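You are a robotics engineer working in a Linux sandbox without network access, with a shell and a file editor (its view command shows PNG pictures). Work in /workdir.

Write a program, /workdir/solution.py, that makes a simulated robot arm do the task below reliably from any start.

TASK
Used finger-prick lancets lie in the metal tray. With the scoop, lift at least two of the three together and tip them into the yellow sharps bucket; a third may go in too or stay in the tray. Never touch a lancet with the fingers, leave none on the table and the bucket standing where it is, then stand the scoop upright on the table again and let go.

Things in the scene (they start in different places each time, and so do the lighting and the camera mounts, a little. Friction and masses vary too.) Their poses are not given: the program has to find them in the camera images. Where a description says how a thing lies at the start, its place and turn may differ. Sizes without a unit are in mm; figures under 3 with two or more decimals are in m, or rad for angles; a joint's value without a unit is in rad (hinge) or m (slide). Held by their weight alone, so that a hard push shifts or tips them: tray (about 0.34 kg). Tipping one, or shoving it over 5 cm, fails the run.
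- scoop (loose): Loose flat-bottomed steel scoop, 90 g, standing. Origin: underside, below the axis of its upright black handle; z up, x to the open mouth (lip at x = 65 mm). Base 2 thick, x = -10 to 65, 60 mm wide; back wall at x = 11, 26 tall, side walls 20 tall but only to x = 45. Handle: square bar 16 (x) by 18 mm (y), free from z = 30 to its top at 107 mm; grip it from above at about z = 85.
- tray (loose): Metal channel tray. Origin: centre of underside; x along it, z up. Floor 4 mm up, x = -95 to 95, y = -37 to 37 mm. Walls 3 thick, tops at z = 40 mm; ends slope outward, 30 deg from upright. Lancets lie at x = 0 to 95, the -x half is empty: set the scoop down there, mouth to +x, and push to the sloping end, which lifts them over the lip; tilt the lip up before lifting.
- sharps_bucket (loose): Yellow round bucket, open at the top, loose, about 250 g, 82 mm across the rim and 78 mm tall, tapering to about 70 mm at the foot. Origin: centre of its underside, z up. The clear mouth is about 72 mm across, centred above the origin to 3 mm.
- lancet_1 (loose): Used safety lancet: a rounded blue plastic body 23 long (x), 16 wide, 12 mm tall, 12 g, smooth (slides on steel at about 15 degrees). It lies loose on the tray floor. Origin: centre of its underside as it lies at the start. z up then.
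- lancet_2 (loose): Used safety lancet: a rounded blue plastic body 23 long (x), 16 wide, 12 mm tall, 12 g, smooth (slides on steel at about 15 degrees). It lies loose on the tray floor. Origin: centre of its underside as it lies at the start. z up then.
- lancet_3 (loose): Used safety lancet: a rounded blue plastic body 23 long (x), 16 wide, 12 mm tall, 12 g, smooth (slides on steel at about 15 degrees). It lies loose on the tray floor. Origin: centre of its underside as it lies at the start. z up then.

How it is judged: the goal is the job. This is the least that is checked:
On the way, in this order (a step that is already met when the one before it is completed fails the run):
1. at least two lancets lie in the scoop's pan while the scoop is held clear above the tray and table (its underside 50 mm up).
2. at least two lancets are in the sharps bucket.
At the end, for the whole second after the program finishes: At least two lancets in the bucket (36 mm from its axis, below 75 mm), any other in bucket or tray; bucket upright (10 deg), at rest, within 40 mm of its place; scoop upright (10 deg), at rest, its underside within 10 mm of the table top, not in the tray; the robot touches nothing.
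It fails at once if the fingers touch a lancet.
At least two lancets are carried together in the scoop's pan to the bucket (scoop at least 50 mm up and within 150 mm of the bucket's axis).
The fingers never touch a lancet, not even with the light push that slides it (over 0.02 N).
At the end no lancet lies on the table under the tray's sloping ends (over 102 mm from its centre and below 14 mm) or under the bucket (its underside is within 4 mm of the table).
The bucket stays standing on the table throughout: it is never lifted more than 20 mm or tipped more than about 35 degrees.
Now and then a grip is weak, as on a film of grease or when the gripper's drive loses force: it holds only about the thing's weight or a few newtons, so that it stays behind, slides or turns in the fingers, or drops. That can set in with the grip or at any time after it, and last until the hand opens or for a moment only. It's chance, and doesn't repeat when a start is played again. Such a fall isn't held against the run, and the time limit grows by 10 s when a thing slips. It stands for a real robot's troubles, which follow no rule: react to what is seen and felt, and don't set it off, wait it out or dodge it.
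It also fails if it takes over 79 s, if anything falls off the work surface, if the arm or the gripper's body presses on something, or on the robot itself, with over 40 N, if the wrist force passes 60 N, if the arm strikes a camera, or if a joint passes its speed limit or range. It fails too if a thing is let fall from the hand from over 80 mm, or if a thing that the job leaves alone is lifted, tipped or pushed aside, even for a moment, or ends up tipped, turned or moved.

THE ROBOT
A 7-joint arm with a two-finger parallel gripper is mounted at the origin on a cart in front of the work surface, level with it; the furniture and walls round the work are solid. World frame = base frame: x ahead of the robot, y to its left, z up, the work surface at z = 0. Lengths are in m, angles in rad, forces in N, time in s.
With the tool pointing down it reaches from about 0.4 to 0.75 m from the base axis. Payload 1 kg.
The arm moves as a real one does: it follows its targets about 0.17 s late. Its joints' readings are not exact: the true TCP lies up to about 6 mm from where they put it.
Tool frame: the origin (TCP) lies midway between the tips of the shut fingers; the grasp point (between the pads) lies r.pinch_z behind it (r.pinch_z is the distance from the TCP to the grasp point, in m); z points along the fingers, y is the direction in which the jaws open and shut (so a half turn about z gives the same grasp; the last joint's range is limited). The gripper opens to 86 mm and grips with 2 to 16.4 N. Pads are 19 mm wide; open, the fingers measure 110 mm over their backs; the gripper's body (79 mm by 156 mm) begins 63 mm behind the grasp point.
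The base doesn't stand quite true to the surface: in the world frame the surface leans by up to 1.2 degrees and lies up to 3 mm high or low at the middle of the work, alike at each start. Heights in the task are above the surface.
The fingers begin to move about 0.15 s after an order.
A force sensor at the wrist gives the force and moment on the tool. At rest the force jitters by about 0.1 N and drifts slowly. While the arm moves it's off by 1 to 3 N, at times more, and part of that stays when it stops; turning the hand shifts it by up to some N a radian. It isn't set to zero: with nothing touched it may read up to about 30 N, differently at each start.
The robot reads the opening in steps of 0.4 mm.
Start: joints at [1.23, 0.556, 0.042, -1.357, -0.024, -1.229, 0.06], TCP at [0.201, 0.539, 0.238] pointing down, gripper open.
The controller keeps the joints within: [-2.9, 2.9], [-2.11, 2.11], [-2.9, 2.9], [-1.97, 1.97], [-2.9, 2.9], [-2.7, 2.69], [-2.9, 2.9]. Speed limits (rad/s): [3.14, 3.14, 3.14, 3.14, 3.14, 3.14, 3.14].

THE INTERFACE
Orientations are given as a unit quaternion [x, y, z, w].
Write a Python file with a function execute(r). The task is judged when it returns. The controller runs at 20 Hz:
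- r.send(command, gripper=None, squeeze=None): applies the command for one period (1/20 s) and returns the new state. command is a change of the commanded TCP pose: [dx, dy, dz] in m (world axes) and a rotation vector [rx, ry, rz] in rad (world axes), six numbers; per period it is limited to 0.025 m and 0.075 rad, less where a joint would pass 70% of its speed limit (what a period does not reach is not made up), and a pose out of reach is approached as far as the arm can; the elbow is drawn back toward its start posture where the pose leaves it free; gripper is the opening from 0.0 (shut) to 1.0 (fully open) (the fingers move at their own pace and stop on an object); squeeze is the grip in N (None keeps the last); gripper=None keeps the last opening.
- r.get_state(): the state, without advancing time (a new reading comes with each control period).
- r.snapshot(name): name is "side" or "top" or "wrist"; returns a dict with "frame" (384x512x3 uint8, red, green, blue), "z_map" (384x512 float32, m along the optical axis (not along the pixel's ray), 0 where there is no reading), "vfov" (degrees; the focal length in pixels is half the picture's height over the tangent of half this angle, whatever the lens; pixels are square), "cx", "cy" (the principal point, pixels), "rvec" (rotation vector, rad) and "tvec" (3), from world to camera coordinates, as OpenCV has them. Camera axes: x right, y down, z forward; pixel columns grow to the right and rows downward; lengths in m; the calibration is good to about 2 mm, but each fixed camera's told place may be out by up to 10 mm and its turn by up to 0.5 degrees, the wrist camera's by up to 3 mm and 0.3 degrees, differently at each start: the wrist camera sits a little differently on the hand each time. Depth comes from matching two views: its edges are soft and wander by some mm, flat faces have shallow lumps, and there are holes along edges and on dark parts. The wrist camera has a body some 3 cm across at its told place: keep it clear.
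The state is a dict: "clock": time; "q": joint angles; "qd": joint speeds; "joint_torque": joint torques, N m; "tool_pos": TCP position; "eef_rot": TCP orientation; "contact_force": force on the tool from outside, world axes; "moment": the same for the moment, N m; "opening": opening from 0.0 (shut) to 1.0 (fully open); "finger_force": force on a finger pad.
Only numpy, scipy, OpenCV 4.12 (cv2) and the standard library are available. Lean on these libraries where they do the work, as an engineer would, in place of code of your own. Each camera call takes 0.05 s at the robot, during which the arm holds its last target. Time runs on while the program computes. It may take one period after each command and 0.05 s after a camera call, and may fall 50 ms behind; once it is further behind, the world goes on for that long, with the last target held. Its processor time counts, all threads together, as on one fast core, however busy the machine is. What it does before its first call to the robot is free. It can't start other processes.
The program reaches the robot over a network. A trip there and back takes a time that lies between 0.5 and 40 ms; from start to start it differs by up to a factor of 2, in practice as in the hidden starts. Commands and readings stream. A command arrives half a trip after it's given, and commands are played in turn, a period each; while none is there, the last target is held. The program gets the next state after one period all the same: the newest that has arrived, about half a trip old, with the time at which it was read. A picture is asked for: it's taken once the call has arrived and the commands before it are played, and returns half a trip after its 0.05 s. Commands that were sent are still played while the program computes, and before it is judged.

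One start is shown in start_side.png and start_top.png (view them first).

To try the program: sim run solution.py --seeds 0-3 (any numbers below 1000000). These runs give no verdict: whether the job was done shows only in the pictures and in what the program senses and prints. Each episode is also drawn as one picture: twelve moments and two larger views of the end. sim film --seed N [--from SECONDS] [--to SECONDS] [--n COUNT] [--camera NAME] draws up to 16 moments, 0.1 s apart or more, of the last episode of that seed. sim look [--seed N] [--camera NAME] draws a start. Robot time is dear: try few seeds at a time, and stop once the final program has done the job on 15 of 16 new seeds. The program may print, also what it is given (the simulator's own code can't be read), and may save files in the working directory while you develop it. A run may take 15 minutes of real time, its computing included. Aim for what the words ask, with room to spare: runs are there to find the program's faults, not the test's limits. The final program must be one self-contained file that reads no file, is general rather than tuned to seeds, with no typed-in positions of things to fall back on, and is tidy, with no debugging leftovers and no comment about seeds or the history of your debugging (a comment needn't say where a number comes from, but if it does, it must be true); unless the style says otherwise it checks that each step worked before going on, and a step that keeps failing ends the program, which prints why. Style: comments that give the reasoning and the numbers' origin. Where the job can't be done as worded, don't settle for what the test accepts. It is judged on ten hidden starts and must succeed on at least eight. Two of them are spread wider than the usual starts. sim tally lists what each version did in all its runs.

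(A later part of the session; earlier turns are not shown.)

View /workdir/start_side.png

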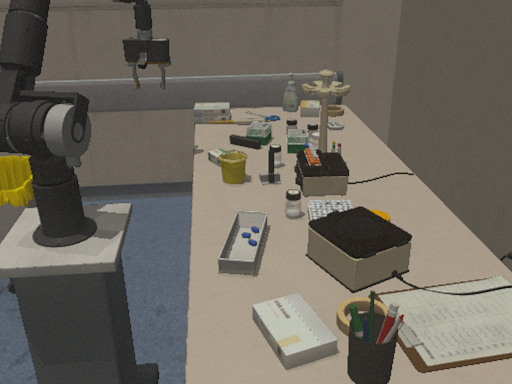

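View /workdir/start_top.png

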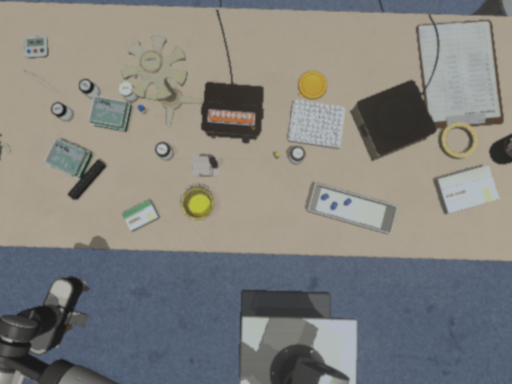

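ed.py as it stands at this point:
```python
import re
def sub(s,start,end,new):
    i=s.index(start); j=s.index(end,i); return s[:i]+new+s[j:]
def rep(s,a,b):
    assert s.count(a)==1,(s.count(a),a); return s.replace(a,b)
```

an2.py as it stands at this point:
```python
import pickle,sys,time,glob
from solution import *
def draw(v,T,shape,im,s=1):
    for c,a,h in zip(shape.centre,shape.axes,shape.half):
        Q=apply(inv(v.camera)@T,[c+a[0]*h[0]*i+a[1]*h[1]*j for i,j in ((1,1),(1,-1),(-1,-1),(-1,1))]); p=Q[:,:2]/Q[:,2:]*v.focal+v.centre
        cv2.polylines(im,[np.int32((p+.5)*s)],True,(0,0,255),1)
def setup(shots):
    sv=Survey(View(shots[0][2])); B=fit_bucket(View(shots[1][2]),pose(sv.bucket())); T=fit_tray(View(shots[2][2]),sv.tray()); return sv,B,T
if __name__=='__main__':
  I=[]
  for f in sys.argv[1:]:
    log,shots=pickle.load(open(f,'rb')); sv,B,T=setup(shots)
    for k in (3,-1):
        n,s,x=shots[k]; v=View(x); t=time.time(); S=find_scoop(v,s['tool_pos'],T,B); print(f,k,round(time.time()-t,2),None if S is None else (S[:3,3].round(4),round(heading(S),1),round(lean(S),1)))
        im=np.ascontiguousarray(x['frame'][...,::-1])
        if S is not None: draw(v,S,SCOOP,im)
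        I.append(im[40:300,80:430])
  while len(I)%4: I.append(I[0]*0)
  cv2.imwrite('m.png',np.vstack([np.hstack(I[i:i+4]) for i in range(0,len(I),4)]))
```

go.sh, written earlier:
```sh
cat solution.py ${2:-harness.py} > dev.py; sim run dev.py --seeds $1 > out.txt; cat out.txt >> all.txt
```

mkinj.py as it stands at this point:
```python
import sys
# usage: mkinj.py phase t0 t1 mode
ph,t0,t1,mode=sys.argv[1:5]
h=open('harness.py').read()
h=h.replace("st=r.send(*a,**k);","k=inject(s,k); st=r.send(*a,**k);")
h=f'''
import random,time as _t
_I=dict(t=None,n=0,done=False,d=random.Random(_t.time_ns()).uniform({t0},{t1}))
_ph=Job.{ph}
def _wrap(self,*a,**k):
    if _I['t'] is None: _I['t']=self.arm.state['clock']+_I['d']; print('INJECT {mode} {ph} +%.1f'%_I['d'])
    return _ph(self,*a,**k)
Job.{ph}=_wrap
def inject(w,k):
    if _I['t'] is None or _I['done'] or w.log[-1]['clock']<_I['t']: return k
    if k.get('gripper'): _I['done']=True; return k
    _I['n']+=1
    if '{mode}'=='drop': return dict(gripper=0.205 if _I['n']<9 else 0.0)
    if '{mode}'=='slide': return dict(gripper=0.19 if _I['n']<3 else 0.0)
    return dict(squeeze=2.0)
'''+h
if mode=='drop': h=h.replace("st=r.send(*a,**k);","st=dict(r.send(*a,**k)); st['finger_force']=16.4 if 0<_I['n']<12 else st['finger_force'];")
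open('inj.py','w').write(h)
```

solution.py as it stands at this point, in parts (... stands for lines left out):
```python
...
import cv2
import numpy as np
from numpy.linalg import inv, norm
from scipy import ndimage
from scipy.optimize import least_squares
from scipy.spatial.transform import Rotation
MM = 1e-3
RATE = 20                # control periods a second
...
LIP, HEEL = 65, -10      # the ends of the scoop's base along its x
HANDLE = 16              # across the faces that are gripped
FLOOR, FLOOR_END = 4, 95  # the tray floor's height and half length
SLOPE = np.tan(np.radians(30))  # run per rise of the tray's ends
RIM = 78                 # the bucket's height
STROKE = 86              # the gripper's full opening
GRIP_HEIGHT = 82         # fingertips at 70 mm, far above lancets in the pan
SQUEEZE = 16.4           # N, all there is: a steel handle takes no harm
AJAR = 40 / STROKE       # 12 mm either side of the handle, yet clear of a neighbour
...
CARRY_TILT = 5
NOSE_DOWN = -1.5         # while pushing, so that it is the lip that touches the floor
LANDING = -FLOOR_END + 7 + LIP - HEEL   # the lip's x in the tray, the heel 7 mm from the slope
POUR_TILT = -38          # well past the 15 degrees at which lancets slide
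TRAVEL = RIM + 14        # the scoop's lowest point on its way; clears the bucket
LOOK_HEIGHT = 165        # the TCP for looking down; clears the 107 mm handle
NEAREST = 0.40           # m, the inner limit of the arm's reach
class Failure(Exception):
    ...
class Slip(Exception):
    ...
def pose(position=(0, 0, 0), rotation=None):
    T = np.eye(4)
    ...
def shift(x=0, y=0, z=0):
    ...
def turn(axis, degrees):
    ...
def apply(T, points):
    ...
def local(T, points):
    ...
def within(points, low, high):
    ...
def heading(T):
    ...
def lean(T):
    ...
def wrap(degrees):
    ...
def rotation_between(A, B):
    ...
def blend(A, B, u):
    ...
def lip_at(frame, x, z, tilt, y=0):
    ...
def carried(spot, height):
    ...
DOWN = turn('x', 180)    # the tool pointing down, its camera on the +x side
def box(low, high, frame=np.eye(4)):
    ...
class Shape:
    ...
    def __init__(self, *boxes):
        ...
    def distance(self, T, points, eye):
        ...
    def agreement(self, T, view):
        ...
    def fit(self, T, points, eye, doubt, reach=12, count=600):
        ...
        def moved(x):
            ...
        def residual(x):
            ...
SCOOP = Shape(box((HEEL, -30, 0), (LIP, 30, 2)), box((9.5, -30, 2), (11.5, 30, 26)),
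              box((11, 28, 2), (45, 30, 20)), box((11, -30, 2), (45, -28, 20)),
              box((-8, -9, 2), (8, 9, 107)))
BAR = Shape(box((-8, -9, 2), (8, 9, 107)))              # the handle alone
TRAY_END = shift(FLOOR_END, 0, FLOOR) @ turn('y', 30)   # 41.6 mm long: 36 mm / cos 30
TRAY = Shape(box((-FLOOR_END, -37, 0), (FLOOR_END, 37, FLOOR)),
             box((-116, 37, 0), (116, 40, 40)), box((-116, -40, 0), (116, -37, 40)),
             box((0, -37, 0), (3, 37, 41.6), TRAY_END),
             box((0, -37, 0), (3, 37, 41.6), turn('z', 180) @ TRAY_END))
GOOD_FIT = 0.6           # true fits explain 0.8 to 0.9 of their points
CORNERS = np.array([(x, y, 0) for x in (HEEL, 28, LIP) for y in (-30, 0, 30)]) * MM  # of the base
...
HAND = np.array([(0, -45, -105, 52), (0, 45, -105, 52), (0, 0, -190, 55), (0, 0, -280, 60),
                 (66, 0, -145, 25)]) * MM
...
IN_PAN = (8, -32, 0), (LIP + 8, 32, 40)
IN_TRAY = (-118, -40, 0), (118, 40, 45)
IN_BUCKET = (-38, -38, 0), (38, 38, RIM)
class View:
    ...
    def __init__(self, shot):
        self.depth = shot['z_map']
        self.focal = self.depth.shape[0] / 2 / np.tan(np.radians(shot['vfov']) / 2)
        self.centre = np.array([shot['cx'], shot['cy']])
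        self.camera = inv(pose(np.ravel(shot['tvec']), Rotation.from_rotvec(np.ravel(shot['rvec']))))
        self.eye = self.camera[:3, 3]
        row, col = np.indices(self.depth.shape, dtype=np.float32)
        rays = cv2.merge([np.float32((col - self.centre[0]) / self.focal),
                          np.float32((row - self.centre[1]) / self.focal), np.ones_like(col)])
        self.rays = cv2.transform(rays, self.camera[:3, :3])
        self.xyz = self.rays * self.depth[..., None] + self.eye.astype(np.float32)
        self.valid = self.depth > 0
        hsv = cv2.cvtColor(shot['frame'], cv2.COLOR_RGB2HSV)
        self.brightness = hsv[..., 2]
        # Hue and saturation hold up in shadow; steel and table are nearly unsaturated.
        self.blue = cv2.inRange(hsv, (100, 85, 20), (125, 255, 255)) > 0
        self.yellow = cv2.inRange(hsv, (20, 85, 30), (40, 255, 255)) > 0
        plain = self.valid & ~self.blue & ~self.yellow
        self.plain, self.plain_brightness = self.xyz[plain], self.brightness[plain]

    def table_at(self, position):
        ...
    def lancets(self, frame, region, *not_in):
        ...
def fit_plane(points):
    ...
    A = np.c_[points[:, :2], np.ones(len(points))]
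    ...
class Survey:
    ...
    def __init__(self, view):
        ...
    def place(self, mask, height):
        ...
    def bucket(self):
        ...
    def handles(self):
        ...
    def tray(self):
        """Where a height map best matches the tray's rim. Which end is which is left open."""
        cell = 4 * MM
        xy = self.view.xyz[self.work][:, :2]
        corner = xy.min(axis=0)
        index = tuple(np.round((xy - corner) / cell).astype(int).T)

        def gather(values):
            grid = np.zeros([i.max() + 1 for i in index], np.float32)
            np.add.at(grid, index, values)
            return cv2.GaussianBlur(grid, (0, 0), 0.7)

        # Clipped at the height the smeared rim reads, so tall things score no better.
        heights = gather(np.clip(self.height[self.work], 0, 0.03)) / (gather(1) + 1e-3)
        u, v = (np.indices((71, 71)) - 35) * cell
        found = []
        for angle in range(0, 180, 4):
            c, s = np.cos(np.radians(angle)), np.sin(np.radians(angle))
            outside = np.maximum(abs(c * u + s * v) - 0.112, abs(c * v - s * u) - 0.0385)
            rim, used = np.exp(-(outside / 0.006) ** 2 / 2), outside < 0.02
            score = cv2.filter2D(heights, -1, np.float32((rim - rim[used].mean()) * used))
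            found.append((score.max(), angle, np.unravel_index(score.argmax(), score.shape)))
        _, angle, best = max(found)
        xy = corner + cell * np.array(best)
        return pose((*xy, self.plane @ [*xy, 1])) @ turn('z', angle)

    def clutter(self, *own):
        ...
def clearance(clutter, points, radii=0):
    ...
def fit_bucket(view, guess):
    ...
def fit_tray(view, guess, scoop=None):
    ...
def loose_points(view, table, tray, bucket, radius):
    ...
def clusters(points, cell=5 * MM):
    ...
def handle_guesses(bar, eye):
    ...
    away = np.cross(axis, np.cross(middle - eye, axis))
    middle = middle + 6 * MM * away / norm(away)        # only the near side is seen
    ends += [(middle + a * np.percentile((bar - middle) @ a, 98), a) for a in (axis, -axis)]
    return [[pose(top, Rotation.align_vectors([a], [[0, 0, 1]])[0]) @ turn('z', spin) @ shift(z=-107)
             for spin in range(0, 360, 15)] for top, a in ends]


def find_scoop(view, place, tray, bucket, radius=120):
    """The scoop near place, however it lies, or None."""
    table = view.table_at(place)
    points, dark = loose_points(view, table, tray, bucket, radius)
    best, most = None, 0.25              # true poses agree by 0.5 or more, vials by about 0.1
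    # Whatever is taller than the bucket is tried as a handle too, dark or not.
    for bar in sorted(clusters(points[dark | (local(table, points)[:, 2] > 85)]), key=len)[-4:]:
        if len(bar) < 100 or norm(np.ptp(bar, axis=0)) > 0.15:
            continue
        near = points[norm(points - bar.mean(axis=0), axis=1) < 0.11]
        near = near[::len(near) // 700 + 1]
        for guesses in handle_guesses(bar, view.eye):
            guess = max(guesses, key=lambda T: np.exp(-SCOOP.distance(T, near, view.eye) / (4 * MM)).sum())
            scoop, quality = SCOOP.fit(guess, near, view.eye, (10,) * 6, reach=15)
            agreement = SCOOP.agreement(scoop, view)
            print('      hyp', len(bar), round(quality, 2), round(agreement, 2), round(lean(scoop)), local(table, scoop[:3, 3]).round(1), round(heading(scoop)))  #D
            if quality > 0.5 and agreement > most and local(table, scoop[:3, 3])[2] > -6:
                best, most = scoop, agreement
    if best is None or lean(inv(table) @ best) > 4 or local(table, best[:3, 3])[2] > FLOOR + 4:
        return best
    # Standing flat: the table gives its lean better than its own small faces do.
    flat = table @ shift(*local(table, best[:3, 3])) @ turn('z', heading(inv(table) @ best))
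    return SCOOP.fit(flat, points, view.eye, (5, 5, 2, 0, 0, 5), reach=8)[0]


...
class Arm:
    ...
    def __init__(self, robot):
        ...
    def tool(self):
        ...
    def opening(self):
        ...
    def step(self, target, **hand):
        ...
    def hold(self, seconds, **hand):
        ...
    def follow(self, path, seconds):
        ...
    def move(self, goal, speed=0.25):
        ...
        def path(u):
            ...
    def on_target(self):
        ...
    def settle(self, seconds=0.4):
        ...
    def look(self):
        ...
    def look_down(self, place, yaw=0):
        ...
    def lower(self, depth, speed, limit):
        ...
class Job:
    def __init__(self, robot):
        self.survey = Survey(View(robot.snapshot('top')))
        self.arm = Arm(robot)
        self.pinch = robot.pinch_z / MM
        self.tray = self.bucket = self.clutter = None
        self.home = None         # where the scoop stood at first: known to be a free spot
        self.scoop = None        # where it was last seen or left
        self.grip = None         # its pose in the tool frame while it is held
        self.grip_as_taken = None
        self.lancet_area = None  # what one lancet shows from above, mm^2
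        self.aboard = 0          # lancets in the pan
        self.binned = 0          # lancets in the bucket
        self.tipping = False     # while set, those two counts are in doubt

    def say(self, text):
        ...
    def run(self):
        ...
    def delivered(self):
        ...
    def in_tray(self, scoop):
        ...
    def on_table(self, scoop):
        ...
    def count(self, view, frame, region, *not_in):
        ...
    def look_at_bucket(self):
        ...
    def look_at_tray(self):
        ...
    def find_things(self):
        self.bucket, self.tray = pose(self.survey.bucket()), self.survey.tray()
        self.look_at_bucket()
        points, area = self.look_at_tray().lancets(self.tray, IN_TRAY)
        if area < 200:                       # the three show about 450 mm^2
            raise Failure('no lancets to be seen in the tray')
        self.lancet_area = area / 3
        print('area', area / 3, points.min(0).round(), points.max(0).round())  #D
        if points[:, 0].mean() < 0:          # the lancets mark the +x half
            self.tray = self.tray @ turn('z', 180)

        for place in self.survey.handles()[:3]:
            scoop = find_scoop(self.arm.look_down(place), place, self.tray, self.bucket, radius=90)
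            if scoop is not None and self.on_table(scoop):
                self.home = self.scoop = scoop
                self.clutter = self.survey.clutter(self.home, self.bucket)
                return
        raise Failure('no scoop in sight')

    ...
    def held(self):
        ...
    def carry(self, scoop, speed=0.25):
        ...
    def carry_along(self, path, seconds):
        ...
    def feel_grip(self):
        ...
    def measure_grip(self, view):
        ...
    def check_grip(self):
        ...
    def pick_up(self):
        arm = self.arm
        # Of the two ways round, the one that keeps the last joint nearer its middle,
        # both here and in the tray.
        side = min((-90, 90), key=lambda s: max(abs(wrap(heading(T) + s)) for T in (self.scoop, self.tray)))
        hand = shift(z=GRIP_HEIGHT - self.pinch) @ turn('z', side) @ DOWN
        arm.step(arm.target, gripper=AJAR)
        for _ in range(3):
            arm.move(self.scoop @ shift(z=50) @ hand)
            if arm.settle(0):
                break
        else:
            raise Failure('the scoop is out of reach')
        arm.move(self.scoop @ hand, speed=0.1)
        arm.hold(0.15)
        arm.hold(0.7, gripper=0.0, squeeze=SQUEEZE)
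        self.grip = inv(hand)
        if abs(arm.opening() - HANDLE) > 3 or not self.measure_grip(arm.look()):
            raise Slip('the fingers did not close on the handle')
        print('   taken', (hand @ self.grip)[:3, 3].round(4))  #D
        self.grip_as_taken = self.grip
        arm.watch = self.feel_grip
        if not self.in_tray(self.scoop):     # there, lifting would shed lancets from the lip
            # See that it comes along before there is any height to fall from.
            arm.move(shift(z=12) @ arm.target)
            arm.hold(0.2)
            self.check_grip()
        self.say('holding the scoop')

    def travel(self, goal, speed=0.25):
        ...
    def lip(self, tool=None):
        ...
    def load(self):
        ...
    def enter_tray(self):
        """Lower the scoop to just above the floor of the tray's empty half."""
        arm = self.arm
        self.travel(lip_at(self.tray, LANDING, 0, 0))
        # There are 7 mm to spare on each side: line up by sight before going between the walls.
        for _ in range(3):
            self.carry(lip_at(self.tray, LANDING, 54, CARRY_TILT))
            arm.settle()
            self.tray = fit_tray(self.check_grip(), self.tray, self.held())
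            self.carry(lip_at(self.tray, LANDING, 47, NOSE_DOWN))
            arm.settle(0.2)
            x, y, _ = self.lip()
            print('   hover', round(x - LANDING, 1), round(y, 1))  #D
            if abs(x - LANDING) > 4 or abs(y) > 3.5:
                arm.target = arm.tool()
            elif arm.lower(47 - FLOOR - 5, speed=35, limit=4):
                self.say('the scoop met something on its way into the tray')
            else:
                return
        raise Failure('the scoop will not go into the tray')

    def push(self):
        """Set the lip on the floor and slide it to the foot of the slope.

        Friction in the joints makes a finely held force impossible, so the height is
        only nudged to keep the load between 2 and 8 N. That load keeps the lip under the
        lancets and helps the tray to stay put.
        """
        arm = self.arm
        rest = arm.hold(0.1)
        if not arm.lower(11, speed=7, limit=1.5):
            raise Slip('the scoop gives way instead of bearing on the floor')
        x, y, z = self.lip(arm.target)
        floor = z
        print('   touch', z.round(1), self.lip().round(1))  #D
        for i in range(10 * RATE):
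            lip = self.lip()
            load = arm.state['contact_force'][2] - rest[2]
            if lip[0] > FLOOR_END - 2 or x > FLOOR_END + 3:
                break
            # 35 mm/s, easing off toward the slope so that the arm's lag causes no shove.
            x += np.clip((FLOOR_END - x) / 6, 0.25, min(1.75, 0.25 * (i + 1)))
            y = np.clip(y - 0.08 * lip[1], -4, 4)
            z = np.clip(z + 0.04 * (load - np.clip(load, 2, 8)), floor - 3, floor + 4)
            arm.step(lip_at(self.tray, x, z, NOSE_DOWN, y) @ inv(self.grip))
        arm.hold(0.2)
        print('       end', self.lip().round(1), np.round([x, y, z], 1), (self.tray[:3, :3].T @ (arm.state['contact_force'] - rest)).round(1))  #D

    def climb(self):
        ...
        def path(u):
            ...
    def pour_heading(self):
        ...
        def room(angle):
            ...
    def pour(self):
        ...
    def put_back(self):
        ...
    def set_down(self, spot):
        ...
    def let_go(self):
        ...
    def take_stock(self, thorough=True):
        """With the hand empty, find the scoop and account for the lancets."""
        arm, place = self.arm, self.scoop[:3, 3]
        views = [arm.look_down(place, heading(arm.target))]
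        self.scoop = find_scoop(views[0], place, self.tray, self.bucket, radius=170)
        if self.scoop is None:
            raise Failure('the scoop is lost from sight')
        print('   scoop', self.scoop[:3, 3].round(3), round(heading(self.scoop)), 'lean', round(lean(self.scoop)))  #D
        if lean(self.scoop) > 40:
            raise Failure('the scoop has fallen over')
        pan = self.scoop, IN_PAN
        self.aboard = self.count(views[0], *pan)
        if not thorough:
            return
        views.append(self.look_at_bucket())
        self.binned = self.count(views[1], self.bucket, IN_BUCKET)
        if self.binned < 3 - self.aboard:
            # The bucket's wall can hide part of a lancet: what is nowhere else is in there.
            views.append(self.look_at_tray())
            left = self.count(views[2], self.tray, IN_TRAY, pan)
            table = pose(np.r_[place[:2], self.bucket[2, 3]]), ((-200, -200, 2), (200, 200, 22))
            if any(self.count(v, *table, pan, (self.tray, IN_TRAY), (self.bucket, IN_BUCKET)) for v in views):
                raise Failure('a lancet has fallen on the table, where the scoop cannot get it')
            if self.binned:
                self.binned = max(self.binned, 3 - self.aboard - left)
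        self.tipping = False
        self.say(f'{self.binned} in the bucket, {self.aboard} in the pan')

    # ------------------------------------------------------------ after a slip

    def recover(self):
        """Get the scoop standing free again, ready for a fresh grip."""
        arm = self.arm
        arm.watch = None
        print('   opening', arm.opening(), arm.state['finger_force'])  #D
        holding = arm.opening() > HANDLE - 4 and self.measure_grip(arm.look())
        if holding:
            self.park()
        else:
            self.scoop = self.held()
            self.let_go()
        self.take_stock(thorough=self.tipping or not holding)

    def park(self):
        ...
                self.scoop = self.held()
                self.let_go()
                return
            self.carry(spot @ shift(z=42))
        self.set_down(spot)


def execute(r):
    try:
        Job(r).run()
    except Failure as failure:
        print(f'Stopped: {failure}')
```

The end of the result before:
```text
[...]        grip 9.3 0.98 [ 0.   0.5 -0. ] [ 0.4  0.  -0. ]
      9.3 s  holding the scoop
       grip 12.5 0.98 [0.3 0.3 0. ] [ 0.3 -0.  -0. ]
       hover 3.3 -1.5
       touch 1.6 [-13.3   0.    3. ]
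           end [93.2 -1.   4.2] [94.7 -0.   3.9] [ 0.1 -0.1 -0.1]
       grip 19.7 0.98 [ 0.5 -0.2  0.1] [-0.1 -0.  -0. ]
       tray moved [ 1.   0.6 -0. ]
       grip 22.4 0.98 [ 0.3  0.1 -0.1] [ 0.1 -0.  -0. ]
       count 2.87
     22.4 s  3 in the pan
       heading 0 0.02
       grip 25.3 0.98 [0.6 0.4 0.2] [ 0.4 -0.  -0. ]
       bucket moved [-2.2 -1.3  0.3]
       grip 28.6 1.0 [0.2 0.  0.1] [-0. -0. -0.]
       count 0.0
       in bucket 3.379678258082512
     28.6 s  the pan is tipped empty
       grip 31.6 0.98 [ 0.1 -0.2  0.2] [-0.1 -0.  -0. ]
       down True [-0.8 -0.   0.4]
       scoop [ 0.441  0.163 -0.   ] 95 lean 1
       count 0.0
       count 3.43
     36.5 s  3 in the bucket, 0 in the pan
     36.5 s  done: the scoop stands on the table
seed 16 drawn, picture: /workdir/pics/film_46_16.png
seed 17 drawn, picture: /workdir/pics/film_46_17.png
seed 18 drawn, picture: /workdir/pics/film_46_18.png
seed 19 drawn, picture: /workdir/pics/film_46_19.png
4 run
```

```bash
cd /workdir; cat > e5.py <<'E'
from ed import *
s=open('solution.py').read()
s=rep(s,"if arm.settle(0):","if arm.settle(0.1):")
s=rep(s,"self.carry(lip_at(self.tray, LANDING, 54, CARRY_TILT))","self.carry(lip_at(self.tray, LANDING, 52, NOSE_DOWN))")
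s=rep(s,"between 2 and 8 N","between 3 and 9 N")
s=rep(s,"np.clip(load, 2, 8)","np.clip(load, 3, 9)")
open('solution.py','w').write(s)
E
python3 e5.py; sed -i 's/gripper=0.205 if/gripper=0.25 if/' mkinj.py
cat > an4.py <<'E'
from an2 import *
for f in sorted(glob.glob('d/r_*'))[:-1]:
    log,shots=pickle.load(open(f,'rb')); sv,B,T=setup(shots)
    v=View(shots[2][2]); hsv=cv2.cvtColor(shots[2][2]['frame'],cv2.COLOR_RGB2HSV); L=local(T,v.xyz)
    lan=v.valid&within(L,(-92,-31,12),(92,31,20)); st=v.valid&within(L,(-110,-40,0),(110,40,45))&~ndimage.binary_dilation(lan,iterations=7)
    b=View(shots[1][2]); hb=cv2.cvtColor(shots[1][2]['frame'],cv2.COLOR_RGB2HSV); Lb=local(B,b.xyz); rr=norm(Lb[...,:2],axis=2); bu=b.valid&(rr<36); tb=b.valid&(rr>60)&(rr<100)&(abs(Lb[...,2])<2)
    ht=cv2.cvtColor(shots[0][2]['frame'],cv2.COLOR_RGB2HSV); tp=sv.view.valid&(norm(sv.view.xyz[...,:2]-sv.bucket()[:2],axis=2)<0.033)
    P=lambda a,q:np.percentile(a,q).astype(int)
    print('lan S',P(hsv[lan][:,1],[30,50,90]),'H',P(hsv[lan][:,0],[30,90]),'V',P(hsv[lan][:,2],[10]),'steelS',P(hsv[st][:,1],[50,99.5]),'| buc S',P(hb[bu][:,1],[5,50]),'H',P(hb[bu][:,0],[2,98]),'tabS',P(hb[tb][:,1],[50,99]),'| top S',P(ht[tp][:,1],[10,50]),'H',P(ht[tp][:,0],[5,95]))
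E
python3 an4.py
python3 mkinj.py pour 0.8 3 drop; sh go.sh 20-22 inj.py; grep -v 'hyp\|grip\|count\|end \|touch\|taken\|hover\|moved \[' out.txt
python3 mkinj.py enter_tray 0.5 2.8 drop; sh go.sh 23-25 inj.py; grep -v 'hyp\|grip\|count\|end \|touch\|taken\|hover\|moved \[' out.txt
```

```text
lan S [146 178 198] H [109 115] V [59] steelS [ 8 14] | buc S [ 0 18] H [  0 150] tabS [18 22] | top S [126 177] H [26 29]
lan S [136 156 175] H [110 112] V [97] steelS [ 7 14] | buc S [ 0 16] H [  0 165] tabS [31 35] | top S [132 181] H [26 28]
lan S [158 183 201] H [110 112] V [86] steelS [12 18] | buc S [ 9 24] H [  0 165] tabS [18 21] | top S [133 180] H [26 29]
lan S [135 149 183] H [110 113] V [69] steelS [11 15] | buc S [ 9 29] H [  0 158] tabS [17 20] | top S [132 173] H [27 31]
lan S [160 196 210] H [109 111] V [91] steelS [ 6 20] | buc S [10 33] H [  0 150] tabS [11 15] | top S [ 97 151] H [26 29]
lan S [164 185 202] H [110 112] V [89] steelS [12 18] | buc S [ 9 24] H [  0 165] tabS [18 21] | top S [133 180] H [26 29]
lan S [163 188 204] H [110 111] V [54] steelS [13 20] | buc S [10 33] H [  0 165] tabS [16 20] | top S [137 177] H [27 30]
lan S [165 190 205] H [109 111] V [72] steelS [ 8 15] | buc S [ 7 24] H [  0 165] tabS [26 28] | top S [131 173] H [26 31]
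lan S [148 184 201] H [109 114] V [63] steelS [ 7 19] | buc S [ 0 21] H [  0 165] tabS [37 40] | top S [137 174] H [25 31]
lan S [110 132 147] H [112 114] V [91] steelS [ 4 10] | buc S [ 9 27] H [  0 150] tabS [18 23] | top S [140 177] H [26 30]
lan S [162 191 205] H [109 111] V [62] steelS [21 27] | buc S [ 9 26] H [  0 150] tabS [ 8 16] | top S [137 176] H [28 30]
lan S [162 187 202] H [108 115] V [60] steelS [ 5 10] | buc S [ 0 18] H [  0 165] tabS [27 30] | top S [120 169] H [25 28]
lan S [182 200 208] H [109 112] V [96] steelS [ 5 10] | buc S [ 0 12] H [  0 165] tabS [18 22] | top S [128 180] H [26 27]
lan S [145 156 181] H [110 113] V [90] steelS [17 21] | buc S [ 8 23] H [  0 150] tabS [12 17] | top S [111 167] H [27 29]
lan S [122 146 162] H [111 112] V [92] steelS [15 19] | buc S [ 8 21] H [  0 150] tabS [22 28] | top S [131 179] H [26 28]
lan S [131 147 171] H [112 114] V [80] steelS [ 7 13] | buc S [11 38] H [  0 150] tabS [17 20] | top S [ 96 151] H [26 30]
lan S [161 191 206] H [108 110] V [88] steelS [ 5 10] | buc S [ 0 18] H [  0 165] tabS [36 38] | top S [110 165] H [24 31]
lan S [158 184 199] H [109 120] V [62] steelS [ 5 11] | buc S [ 0 20] H [  0 150] tabS [25 30] | top S [130 182] H [26 28]
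lan S [ 90 121 189] H [111 114] V [71] steelS [15 20] | buc S [ 9 25] H [  0 150] tabS [16 21] | top S [102 163] H [26 30]
lan S [136 157 178] H [111 113] V [89] steelS [ 8 14] | buc S [ 8 24] H [  0 150] tabS [18 25] | top S [126 175] H [27 31]
seed 20: ran (28.19 s, 0.61 s of it while the program computed)
  peaks (forces smoothed over 0.04 s; joint_speed as a share of its limit): {'wrist_N': 12.98, 'joint_speed': 0.26}
  printed:
    TAG 2cb432b4
    area 167.93841218090532 [  4. -25.   7.] [88. 10. 18.]
      9.7 s  holding the scoop
     22.9 s  3 in the pan
    INJECT drop pour +1.2
       heading 0 0.02
     24.8 s  slip: the fingers have lost their force
       opening 17.68559738134206 0.0
       scoop [ 0.48  -0.136  0.016] -143 lean 91
    Stopped: the scoop has fallen over
seed 21: ran (28.36 s, 0.62 s of it while the program computed)
  peaks (forces smoothed over 0.04 s; joint_speed as a share of its limit): {'wrist_N': 13.77, 'joint_speed': 0.34}
  printed:
    TAG 2cb4556e
    area 149.61363111636325 [  5. -11.  10.] [88. 22. 17.]
      9.8 s  holding the scoop
     23.3 s  3 in the pan
    INJECT drop pour +1.0
       heading 0 0.02
     25.0 s  slip: the fingers have lost their force
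       opening 17.68559738134206 0.0
       scoop [ 0.453 -0.154  0.017] -167 lean 91
    Stopped: the scoop has fallen over
seed 22: ran (28.01 s, 0.72 s of it while the program computed)
  peaks (forces smoothed over 0.04 s; joint_speed as a share of its limit): {'wrist_N': 13.67, 'joint_speed': 0.26}
  printed:
    TAG 2cb57e90
    area 162.34883849197635 [  6. -24.   8.] [87.  2. 17.]
      9.5 s  holding the scoop
       height 102
     23.1 s  3 in the pan
    INJECT drop pour +1.0
       heading 0 0.02
     24.6 s  slip: the fingers have lost their force
       opening 17.68559738134206 0.0
       scoop [ 0.506 -0.062  0.014] -145 lean 91
    Stopped: the scoop has fallen over
seed 20 drawn, picture: /workdir/pics/film_49_20.png
seed 21 drawn, picture: /workdir/pics/film_49_21.png
seed 22 drawn, picture: /workdir/pics/film_49_22.png
3 run
seed 23: ran (61.31 s, 1.32 s of it while the program computed)
  peaks (forces smoothed over 0.04 s; joint_speed as a share of its limit): {'wrist_N': 14.56, 'joint_speed': 0.5}
  printed:
    TAG 2e82361a
    area 156.46569926311818 [  7. -14.  10.] [85. 13. 17.]
      8.9 s  slip: the fingers have lost their force
       opening 16.241875146130464 1.6899443417787552
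       down False [ 1.  -1.  -2.9]
       scoop [0.497 0.221 0.003] 46 lean 1
     15.7 s  holding the scoop
    INJECT drop enter_tray +0.8
     17.1 s  slip: the fingers have lost their force
       opening 17.68559738134206 0.0
       scoop [0.512 0.266 0.004] 25 lean 1
     22.4 s  0 in the bucket, 0 in the pan
     25.8 s  slip: the fingers have lost their force
       opening 15.880944587327566 5.445847883820534
       down True [ 1.3 -0.6 -1. ]
       scoop [0.514 0.267 0.003] 25 lean 1
     32.5 s  holding the scoop
     46.0 s  3 in the pan
       heading 15 0.02
       in bucket 1.5316764539317171
     51.5 s  the pan is tipped empty
       down True [ 0.4 -1.1  0.3]
       scoop [0.497 0.221 0.003] 46 lean 1
     59.9 s  3 in the bucket, 0 in the pan
     59.9 s  done: the scoop stands on the table
seed 24: ran (50.07 s, 0.89 s of it while the program computed)
  peaks (forces smoothed over 0.04 s; joint_speed as a share of its limit): {'wrist_N': 14.04, 'joint_speed': 0.33}
  printed:
    TAG 2e806c42
    area 157.79698690915953 [  6. -12.   9.] [84. 20. 18.]
      9.8 s  holding the scoop
    INJECT drop enter_tray +2.0
     12.4 s  slip: the fingers have lost their force
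       opening 17.68559738134206 0.0
       scoop [ 0.516 -0.062  0.004] 118 lean 1
     18.5 s  0 in the bucket, 0 in the pan
     21.7 s  holding the scoop
     34.7 s  3 in the pan
       heading 0 0.02
       in bucket 2.913585196292243
     40.6 s  the pan is tipped empty
       down True [ 0.  -0.6  0.2]
       scoop [ 0.507  0.287 -0.001] 66 lean 1
     48.7 s  3 in the bucket, 0 in the pan
     48.7 s  done: the scoop stands on the table
seed 25: ran (16.01 s, 0.43 s of it while the program computed)
  peaks (forces smoothed over 0.04 s; joint_speed as a share of its limit): {'wrist_N': 3.05, 'joint_speed': 0.27}
  printed:
    TAG 2e82e39b
    area 168.8457492856924 [  9. -20.   9.] [86. 13. 18.]
      9.5 s  holding the scoop
    INJECT drop enter_tray +2.4
     12.5 s  slip: the fingers have lost their force
       opening 17.68559738134206 0.0
       scoop [ 0.52  -0.202  0.066] 161 lean 121
    Stopped: the scoop has fallen over
seed 23 drawn, picture: /workdir/pics/film_52_23.png
seed 24 drawn, picture: /workdir/pics/film_52_24.png
seed 25 drawn, picture: /workdir/pics/film_52_25.png
3 run
```

```bash
cd /workdir; cat > e6.py <<'E'
from ed import *
s=open('solution.py').read()
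s=rep(s,"(100, 85, 20)","(100, 65, 20)"); s=rep(s,"(20, 85, 30)","(20, 78, 30)")
s=rep(s,"        # Hue and saturation hold up in shadow; steel and table are nearly unsaturated.","        # Hue and saturation hold up in shadow. Steel and table have a saturation of 40 at\n        # most, lancets and bucket mostly over 100.")
s=rep(s,"        u, v = (np.indices((71, 71)) - 35) * cell\n","""        u, v = (np.indices((71, 71)) - 35) * cell
        # The edges of other things can look a bit like a rim, but they hold no lancets.
        blue = gather((self.view.blue & (self.height < 0.025))[self.work])
        bonus = 1 + np.minimum(cv2.filter2D(blue, -1, np.float32(np.hypot(u, v) < 0.1)) / 40, 1)
""")
s=rep(s,"score = cv2.filter2D(heights,","score = bonus * cv2.filter2D(heights,")
s=rep(s,"""    for bar in sorted(clusters(points[dark | (local(table, points)[:, 2] > 85)]), key=len)[-4:]:
        if len(bar) < 100 or norm(np.ptp(bar, axis=0)) > 0.15:
            continue
""","""    bars = [bar for bar in clusters(points[dark | (local(table, points)[:, 2] > 85)])
            if len(bar) >= 100 and norm(np.ptp(bar, axis=0)) < 0.15]
    for bar in sorted(bars, key=len)[-5:]:
""")
s=rep(s,"""        for place in self.survey.handles()[:3]:
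            scoop = find_scoop(self.arm.look_down(place), place, self.tray, self.bucket, radius=90)
""","""        # The handle is only a few pixels from the top camera. Should no likely post turn out
        # to be the scoop, search the middle of the arm's reach with the wrist camera.
        sweep = [apply(turn('z', azimuth), (0.5, 0, 0)) for azimuth in (40, 15, -10, -35)]
        for place, radius in [(p, 90) for p in self.survey.handles()[:2]] + [(p, 200) for p in sweep]:
            scoop = find_scoop(self.arm.look_down(place), place, self.tray, self.bucket, radius)
""")
s=rep(s,"def find_scoop(view, place, tray, bucket, radius=120):\n    \"\"\"The scoop near place,","def find_scoop(view, place, tray, bucket, radius):\n    \"\"\"The scoop within radius mm of place,")
s=sub(s,"            table = pose(np.r_[place","        self.tipping = False\n        self.say(f'{self.binned} in",'''            table = pose(np.r_[place[:2], self.bucket[2, 3]]), ((-200, -200, 2), (200, 200, 22))
            elsewhere = pan, (self.tray, IN_TRAY), (self.bucket, IN_BUCKET)
            missing = 3 - self.aboard - left - self.binned
            if missing > 0 and any(self.count(view, *table, *elsewhere) for view in views):
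                raise Failure('a lancet has fallen on the table, where the scoop cannot get it')
            if missing > 0 and self.binned:
                self.binned += missing
            if self.binned + self.aboard + left < 2:
                raise Failure('the lancets are lost from sight')
''')
s=sub(s,"    def recover","def execute",'''    def still_held(self):
        """Measure the grip if that can be done; failing that, go by the fingers, which
        shut at once on nothing. A scoop still in them must not be let go in the air."""
        if self.arm.opening() > HANDLE - 4 and self.measure_grip(self.arm.look()):
            return True
        self.arm.hold(0.4)
        return self.arm.opening() > 4

    def recover(self):
        """Get the scoop standing free again, ready for a fresh grip."""
        print('   opening', self.arm.opening(), self.arm.state['finger_force'])  #D
        parked = self.release()
        self.take_stock(thorough=self.tipping or self.binned or not parked)

    def release(self):
        """Free the hand; returns False if the scoop had already left it."""
        lifted, self.arm.watch = self.arm.watch is not None, None
        if lifted and self.still_held() and self.park():
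            return True
        self.scoop = self.held()
        self.let_go()
        return False

    def park(self):
        """Stand the loosely held scoop on the nearest spot known to be free; returns False
        if it falls on the way."""
        here = self.held()
        beneath = [spot for spot in (self.home, self.scoop)
                   if self.on_table(spot) and norm(here[:2, 3] - spot[:2, 3]) < 0.01]
        if beneath:
            spot = beneath[0]
        elif within(self.lip(), (LANDING - 10, -8, -10), (120, 8, 56)) and abs(heading(inv(self.tray) @ here)) < 10:
            # Already at the tray: straight down, drawing back from the slope.
            spot = lip_at(self.tray, np.clip(self.lip()[0], LANDING, FLOOR_END - 3), FLOOR, 0)
        else:
            spots = [self.home]
            if not self.tipping and not self.binned:
                spots.append(lip_at(self.tray, LANDING, FLOOR, 0))
            spot = min(spots, key=lambda T: norm(T[:2, 3] - here[:2, 3]))
            self.travel(spot)
            self.carry(carried(spot, 46))
            self.arm.hold(0.3)
            if not self.still_held():        # it may have slid further, or out
                return False
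            self.carry(spot @ shift(z=42))
        self.set_down(spot)
        return True


''')
s=s[:s.index("def execute")]+'''def execute(r):
    job = None
    try:
        job = Job(r)
        job.run()
    except Failure as failure:
        print(f'Stopped: {failure}')
        if job is not None and job.grip is not None:
            job.release()
'''
open('solution.py','w').write(s)
E
python3 e6.py; cat > an5.py <<'E'
from an2 import *
for f in sorted(glob.glob('d/t_*')):
    sv=Survey(View(pickle.load(open(f,'rb'))['top'])); T=sv.tray(); print(sv.bucket().round(3),T[:2,3].round(3),round(heading(T)),np.round(sv.handles(),3)[:,:2].tolist(), (sv.view.blue&sv.work&(sv.height<.025)).sum())
E
python3 an5.py
F='hyp\|grip\|count\|end \|touch\|taken\|hover\|moved \[\|TAG\|area\|drawn'
python3 mkinj.py pour 0.5 5 weak; sh go.sh 26-28 inj.py; grep -v "$F" out.txt
python3 mkinj.py climb 0.3 2.4 drop; sh go.sh 29-30 inj.py; grep -v "$F" out.txt
python3 mkinj.py push 0.5 4 drop; sh go.sh 31 inj.py; grep -v "$F" out.txt
```

```text
[0.466 0.157 0.001] [ 0.438 -0.18 ] 72 [[0.524, 0.349], [0.596, 0.022], [0.597, 0.382]] 96
[ 0.491  0.212 -0.003] [0.49  0.009] 108 [[0.398, 0.299], [0.586, -0.515], [0.581, 0.036], [0.584, 0.392]] 101
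[0.506 0.16  0.007] [ 0.526 -0.148] 92 [[0.387, 0.304], [0.59, 0.014], [0.59, 0.373]] 83
[0.53  0.105 0.   ] [ 0.486 -0.084] 76 [[0.379, 0.205], [0.6, 0.025], [0.599, 0.386]] 96
[ 0.521  0.109 -0.005] [ 0.478 -0.179] 76 [[0.461, 0.222], [0.585, -0.52], [0.582, 0.383], [0.579, 0.028]] 104
[ 0.556  0.208 -0.006] [ 0.454 -0.014] 80 [[0.425, 0.188], [0.588, 0.38], [0.587, 0.021]] 101
[ 0.486  0.271 -0.006] [ 0.43  -0.194] 84 [[0.432, 0.106], [0.588, 0.378], [0.589, 0.023]] 87
[ 0.513  0.06  -0.003] [ 0.47  -0.178] 80 [[0.536, 0.286], [0.592, 0.026], [0.592, 0.383]] 99
[ 0.446  0.19  -0.002] [ 0.474 -0.062] 100 [[0.538, 0.101], [0.589, 0.016], [0.589, 0.377]] 86
[ 0.562  0.174 -0.005] [ 0.438 -0.208] 80 [[0.414, 0.226], [0.588, 0.026], [0.592, 0.384]] 86
[ 0.418  0.21  -0.007] [ 0.474 -0.143] 100 [[0.539, 0.138], [0.598, 0.027], [0.601, 0.386]] 80
[0.396 0.175 0.   ] [ 0.398 -0.269] 72 [[0.419, 0.051], [0.577, 0.025], [0.573, 0.381]] 124
[ 0.402  0.222 -0.004] [ 0.494 -0.036] 80 [[0.49, 0.237], [0.591, 0.03], [0.591, 0.388]] 86
[0.494 0.13  0.005] [ 0.458 -0.216] 80 [[0.529, 0.209], [0.602, 0.025], [0.598, 0.386]] 87
[0.405 0.221 0.007] [ 0.51  -0.036] 104 [[0.552, 0.247], [0.598, -0.525], [0.585, 0.392], [0.587, 0.034]] 107
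[0.474 0.294 0.006] [ 0.45  -0.193] 76 [[0.424, 0.183], [0.586, 0.028], [0.588, 0.38]] 95
[ 0.54   0.132 -0.002] [ 0.502 -0.135] 84 [[0.481, 0.309], [0.582, 0.373], [0.583, 0.012]] 96
[ 0.529  0.275 -0.005] [ 0.522 -0.144] 84 [[0.414, 0.209], [0.579, 0.384], [0.58, 0.026]] 76
[ 0.446  0.301 -0.013] [ 0.446 -0.072] 76 [[0.537, 0.143], [0.662, -0.284], [0.591, 0.384], [0.592, 0.029]] 95
[ 0.483  0.358 -0.003] [ 0.49  -0.097] 76 [[0.439, 0.173], [0.594, 0.033], [0.594, 0.392]] 80
seed 26: ran (61.68 s, 1.11 s of it while the program computed)
  peaks (forces smoothed over 0.04 s; joint_speed as a share of its limit): {'wrist_N': 13.85, 'joint_speed': 0.39}
  printed:
      9.9 s  holding the scoop
     23.4 s  3 in the pan
    INJECT weak pour +4.8
       heading 0 0.02
     28.3 s  slip: the fingers have lost their force
       opening 16.241875146130464 2.0005060359835625
       down True [ 0.  -0.9 -0.4]
       scoop [0.479 0.016 0.002] 51 lean 1
     36.7 s  0 in the bucket, 3 in the pan
     39.8 s  slip: the fingers have lost their force
       opening 16.241875146130464 2.1509628742933273
       down True [ 1.4 -2.6  1.8]
       scoop [0.481 0.015 0.002] 52 lean 1
     46.1 s  holding the scoop
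       heading 0 0.02
       in bucket 3.479124916218983
     51.7 s  the pan is tipped empty
       down True [ 0.4 -0.5 -0.3]
       scoop [0.479 0.017 0.001] 51 lean 1
     60.3 s  3 in the bucket, 0 in the pan
     60.3 s  done: the scoop stands on the table
seed 27: ran (58.01 s, 1.03 s of it while the program computed)
  peaks (forces smoothed over 0.04 s; joint_speed as a share of its limit): {'wrist_N': 13.23, 'joint_speed': 0.4}
  printed:
     10.8 s  holding the scoop
     24.6 s  2 in the pan
    INJECT weak pour +4.2
       heading 0 0.02
     28.9 s  slip: the fingers have lost their force
       opening 16.241875146130464 1.9987853989005089
       down True [-0.2 -0.8  0.3]
       scoop [0.553 0.242 0.   ] 39 lean 1
     36.8 s  0 in the bucket, 3 in the pan
     40.3 s  holding the scoop
       heading 0 0.02
       in bucket 1.9789022664377138
     46.0 s  the pan is tipped empty
       down True [ 0.  -0.9  0.5]
       scoop [ 0.553  0.243 -0.   ] 38 lean 1
     56.6 s  3 in the bucket, 0 in the pan
     56.6 s  done: the scoop stands on the table
seed 28: ran (32.37 s, 0.7 s of it while the program computed)
  peaks (forces smoothed over 0.04 s; joint_speed as a share of its limit): {'wrist_N': 15.53, 'joint_speed': 0.34}
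  printed:
      8.8 s  holding the scoop
     22.3 s  2 in the pan
    INJECT weak pour +2.3
       heading 0 0.02
     24.7 s  slip: the fingers have lost their force
       opening 16.241875146130464 2.0012331381440163
       down True [-1.  -1.2 -0.3]
    Stopped: the scoop is lost from sight
3 run
seed 29: ran (48.89 s, 0.92 s of it while the program computed)
  peaks (forces smoothed over 0.04 s; joint_speed as a share of its limit): {'wrist_N': 15.48, 'joint_speed': 0.34}
  printed:
      9.2 s  holding the scoop
    INJECT drop climb +2.2
     22.3 s  3 in the pan
       heading 0 0.02
     22.7 s  slip: the fingers have lost their force
       opening 17.68559738134206 0.460036652939447
       down True [-1.  -1.1  0.8]
       scoop [ 0.465 -0.07   0.006] 83 lean 1
     28.8 s  holding the scoop
     33.6 s  3 in the pan
       heading 0 0.02
       in bucket 2.6750289643938965
     39.3 s  the pan is tipped empty
       down True [-0.  -1.1  0.3]
       scoop [ 0.388  0.216 -0.   ] 71 lean 1
     47.5 s  3 in the bucket, 0 in the pan
     47.5 s  done: the scoop stands on the table
seed 30: ran (47.84 s, 0.71 s of it while the program computed)
  peaks (forces smoothed over 0.04 s; joint_speed as a share of its limit): {'wrist_N': 13.72, 'joint_speed': 0.48}
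  printed:
      9.8 s  holding the scoop
    INJECT drop climb +2.2
     20.2 s  slip: the scoop has moved in the fingers
       opening 15.880944587327566 16.40007197856903
       down True [-1.  -2.5 -1. ]
       scoop [ 0.43  -0.141  0.003] 92 lean 1
     26.2 s  holding the scoop
     31.8 s  3 in the pan
       heading 0 0.02
       in bucket 3.2631561977067793
     37.8 s  the pan is tipped empty
       down True [ 0.3 -0.7 -0.1]
       scoop [ 0.438  0.093 -0.002] 41 lean 1
     46.5 s  3 in the bucket, 0 in the pan
     46.5 s  done: the scoop stands on the table
2 run
seed 31: ran (49.11 s, 0.91 s of it while the program computed)
  peaks (forces smoothed over 0.04 s; joint_speed as a share of its limit): {'wrist_N': 16.65, 'joint_speed': 0.44}
  printed:
     10.3 s  holding the scoop
    INJECT drop push +1.1
     17.6 s  slip: the fingers have lost their force
       opening 17.68559738134206 0.1509844372048974
       down True [-0.1 -2.7  0.2]
       scoop [ 0.486 -0.241  0.004] 87 lean 1
     23.6 s  holding the scoop
     32.3 s  a lancet is perched on the lip
     33.3 s  3 in the pan
       heading 0 0.02
       in bucket 2.909134740907711
     39.1 s  the pan is tipped empty
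       down True [ 0.6 -1.   0.4]
       scoop [0.561 0.234 0.001] 38 lean 1
     47.8 s  3 in the bucket, 0 in the pan
     47.8 s  done: the scoop stands on the table
1 run
```

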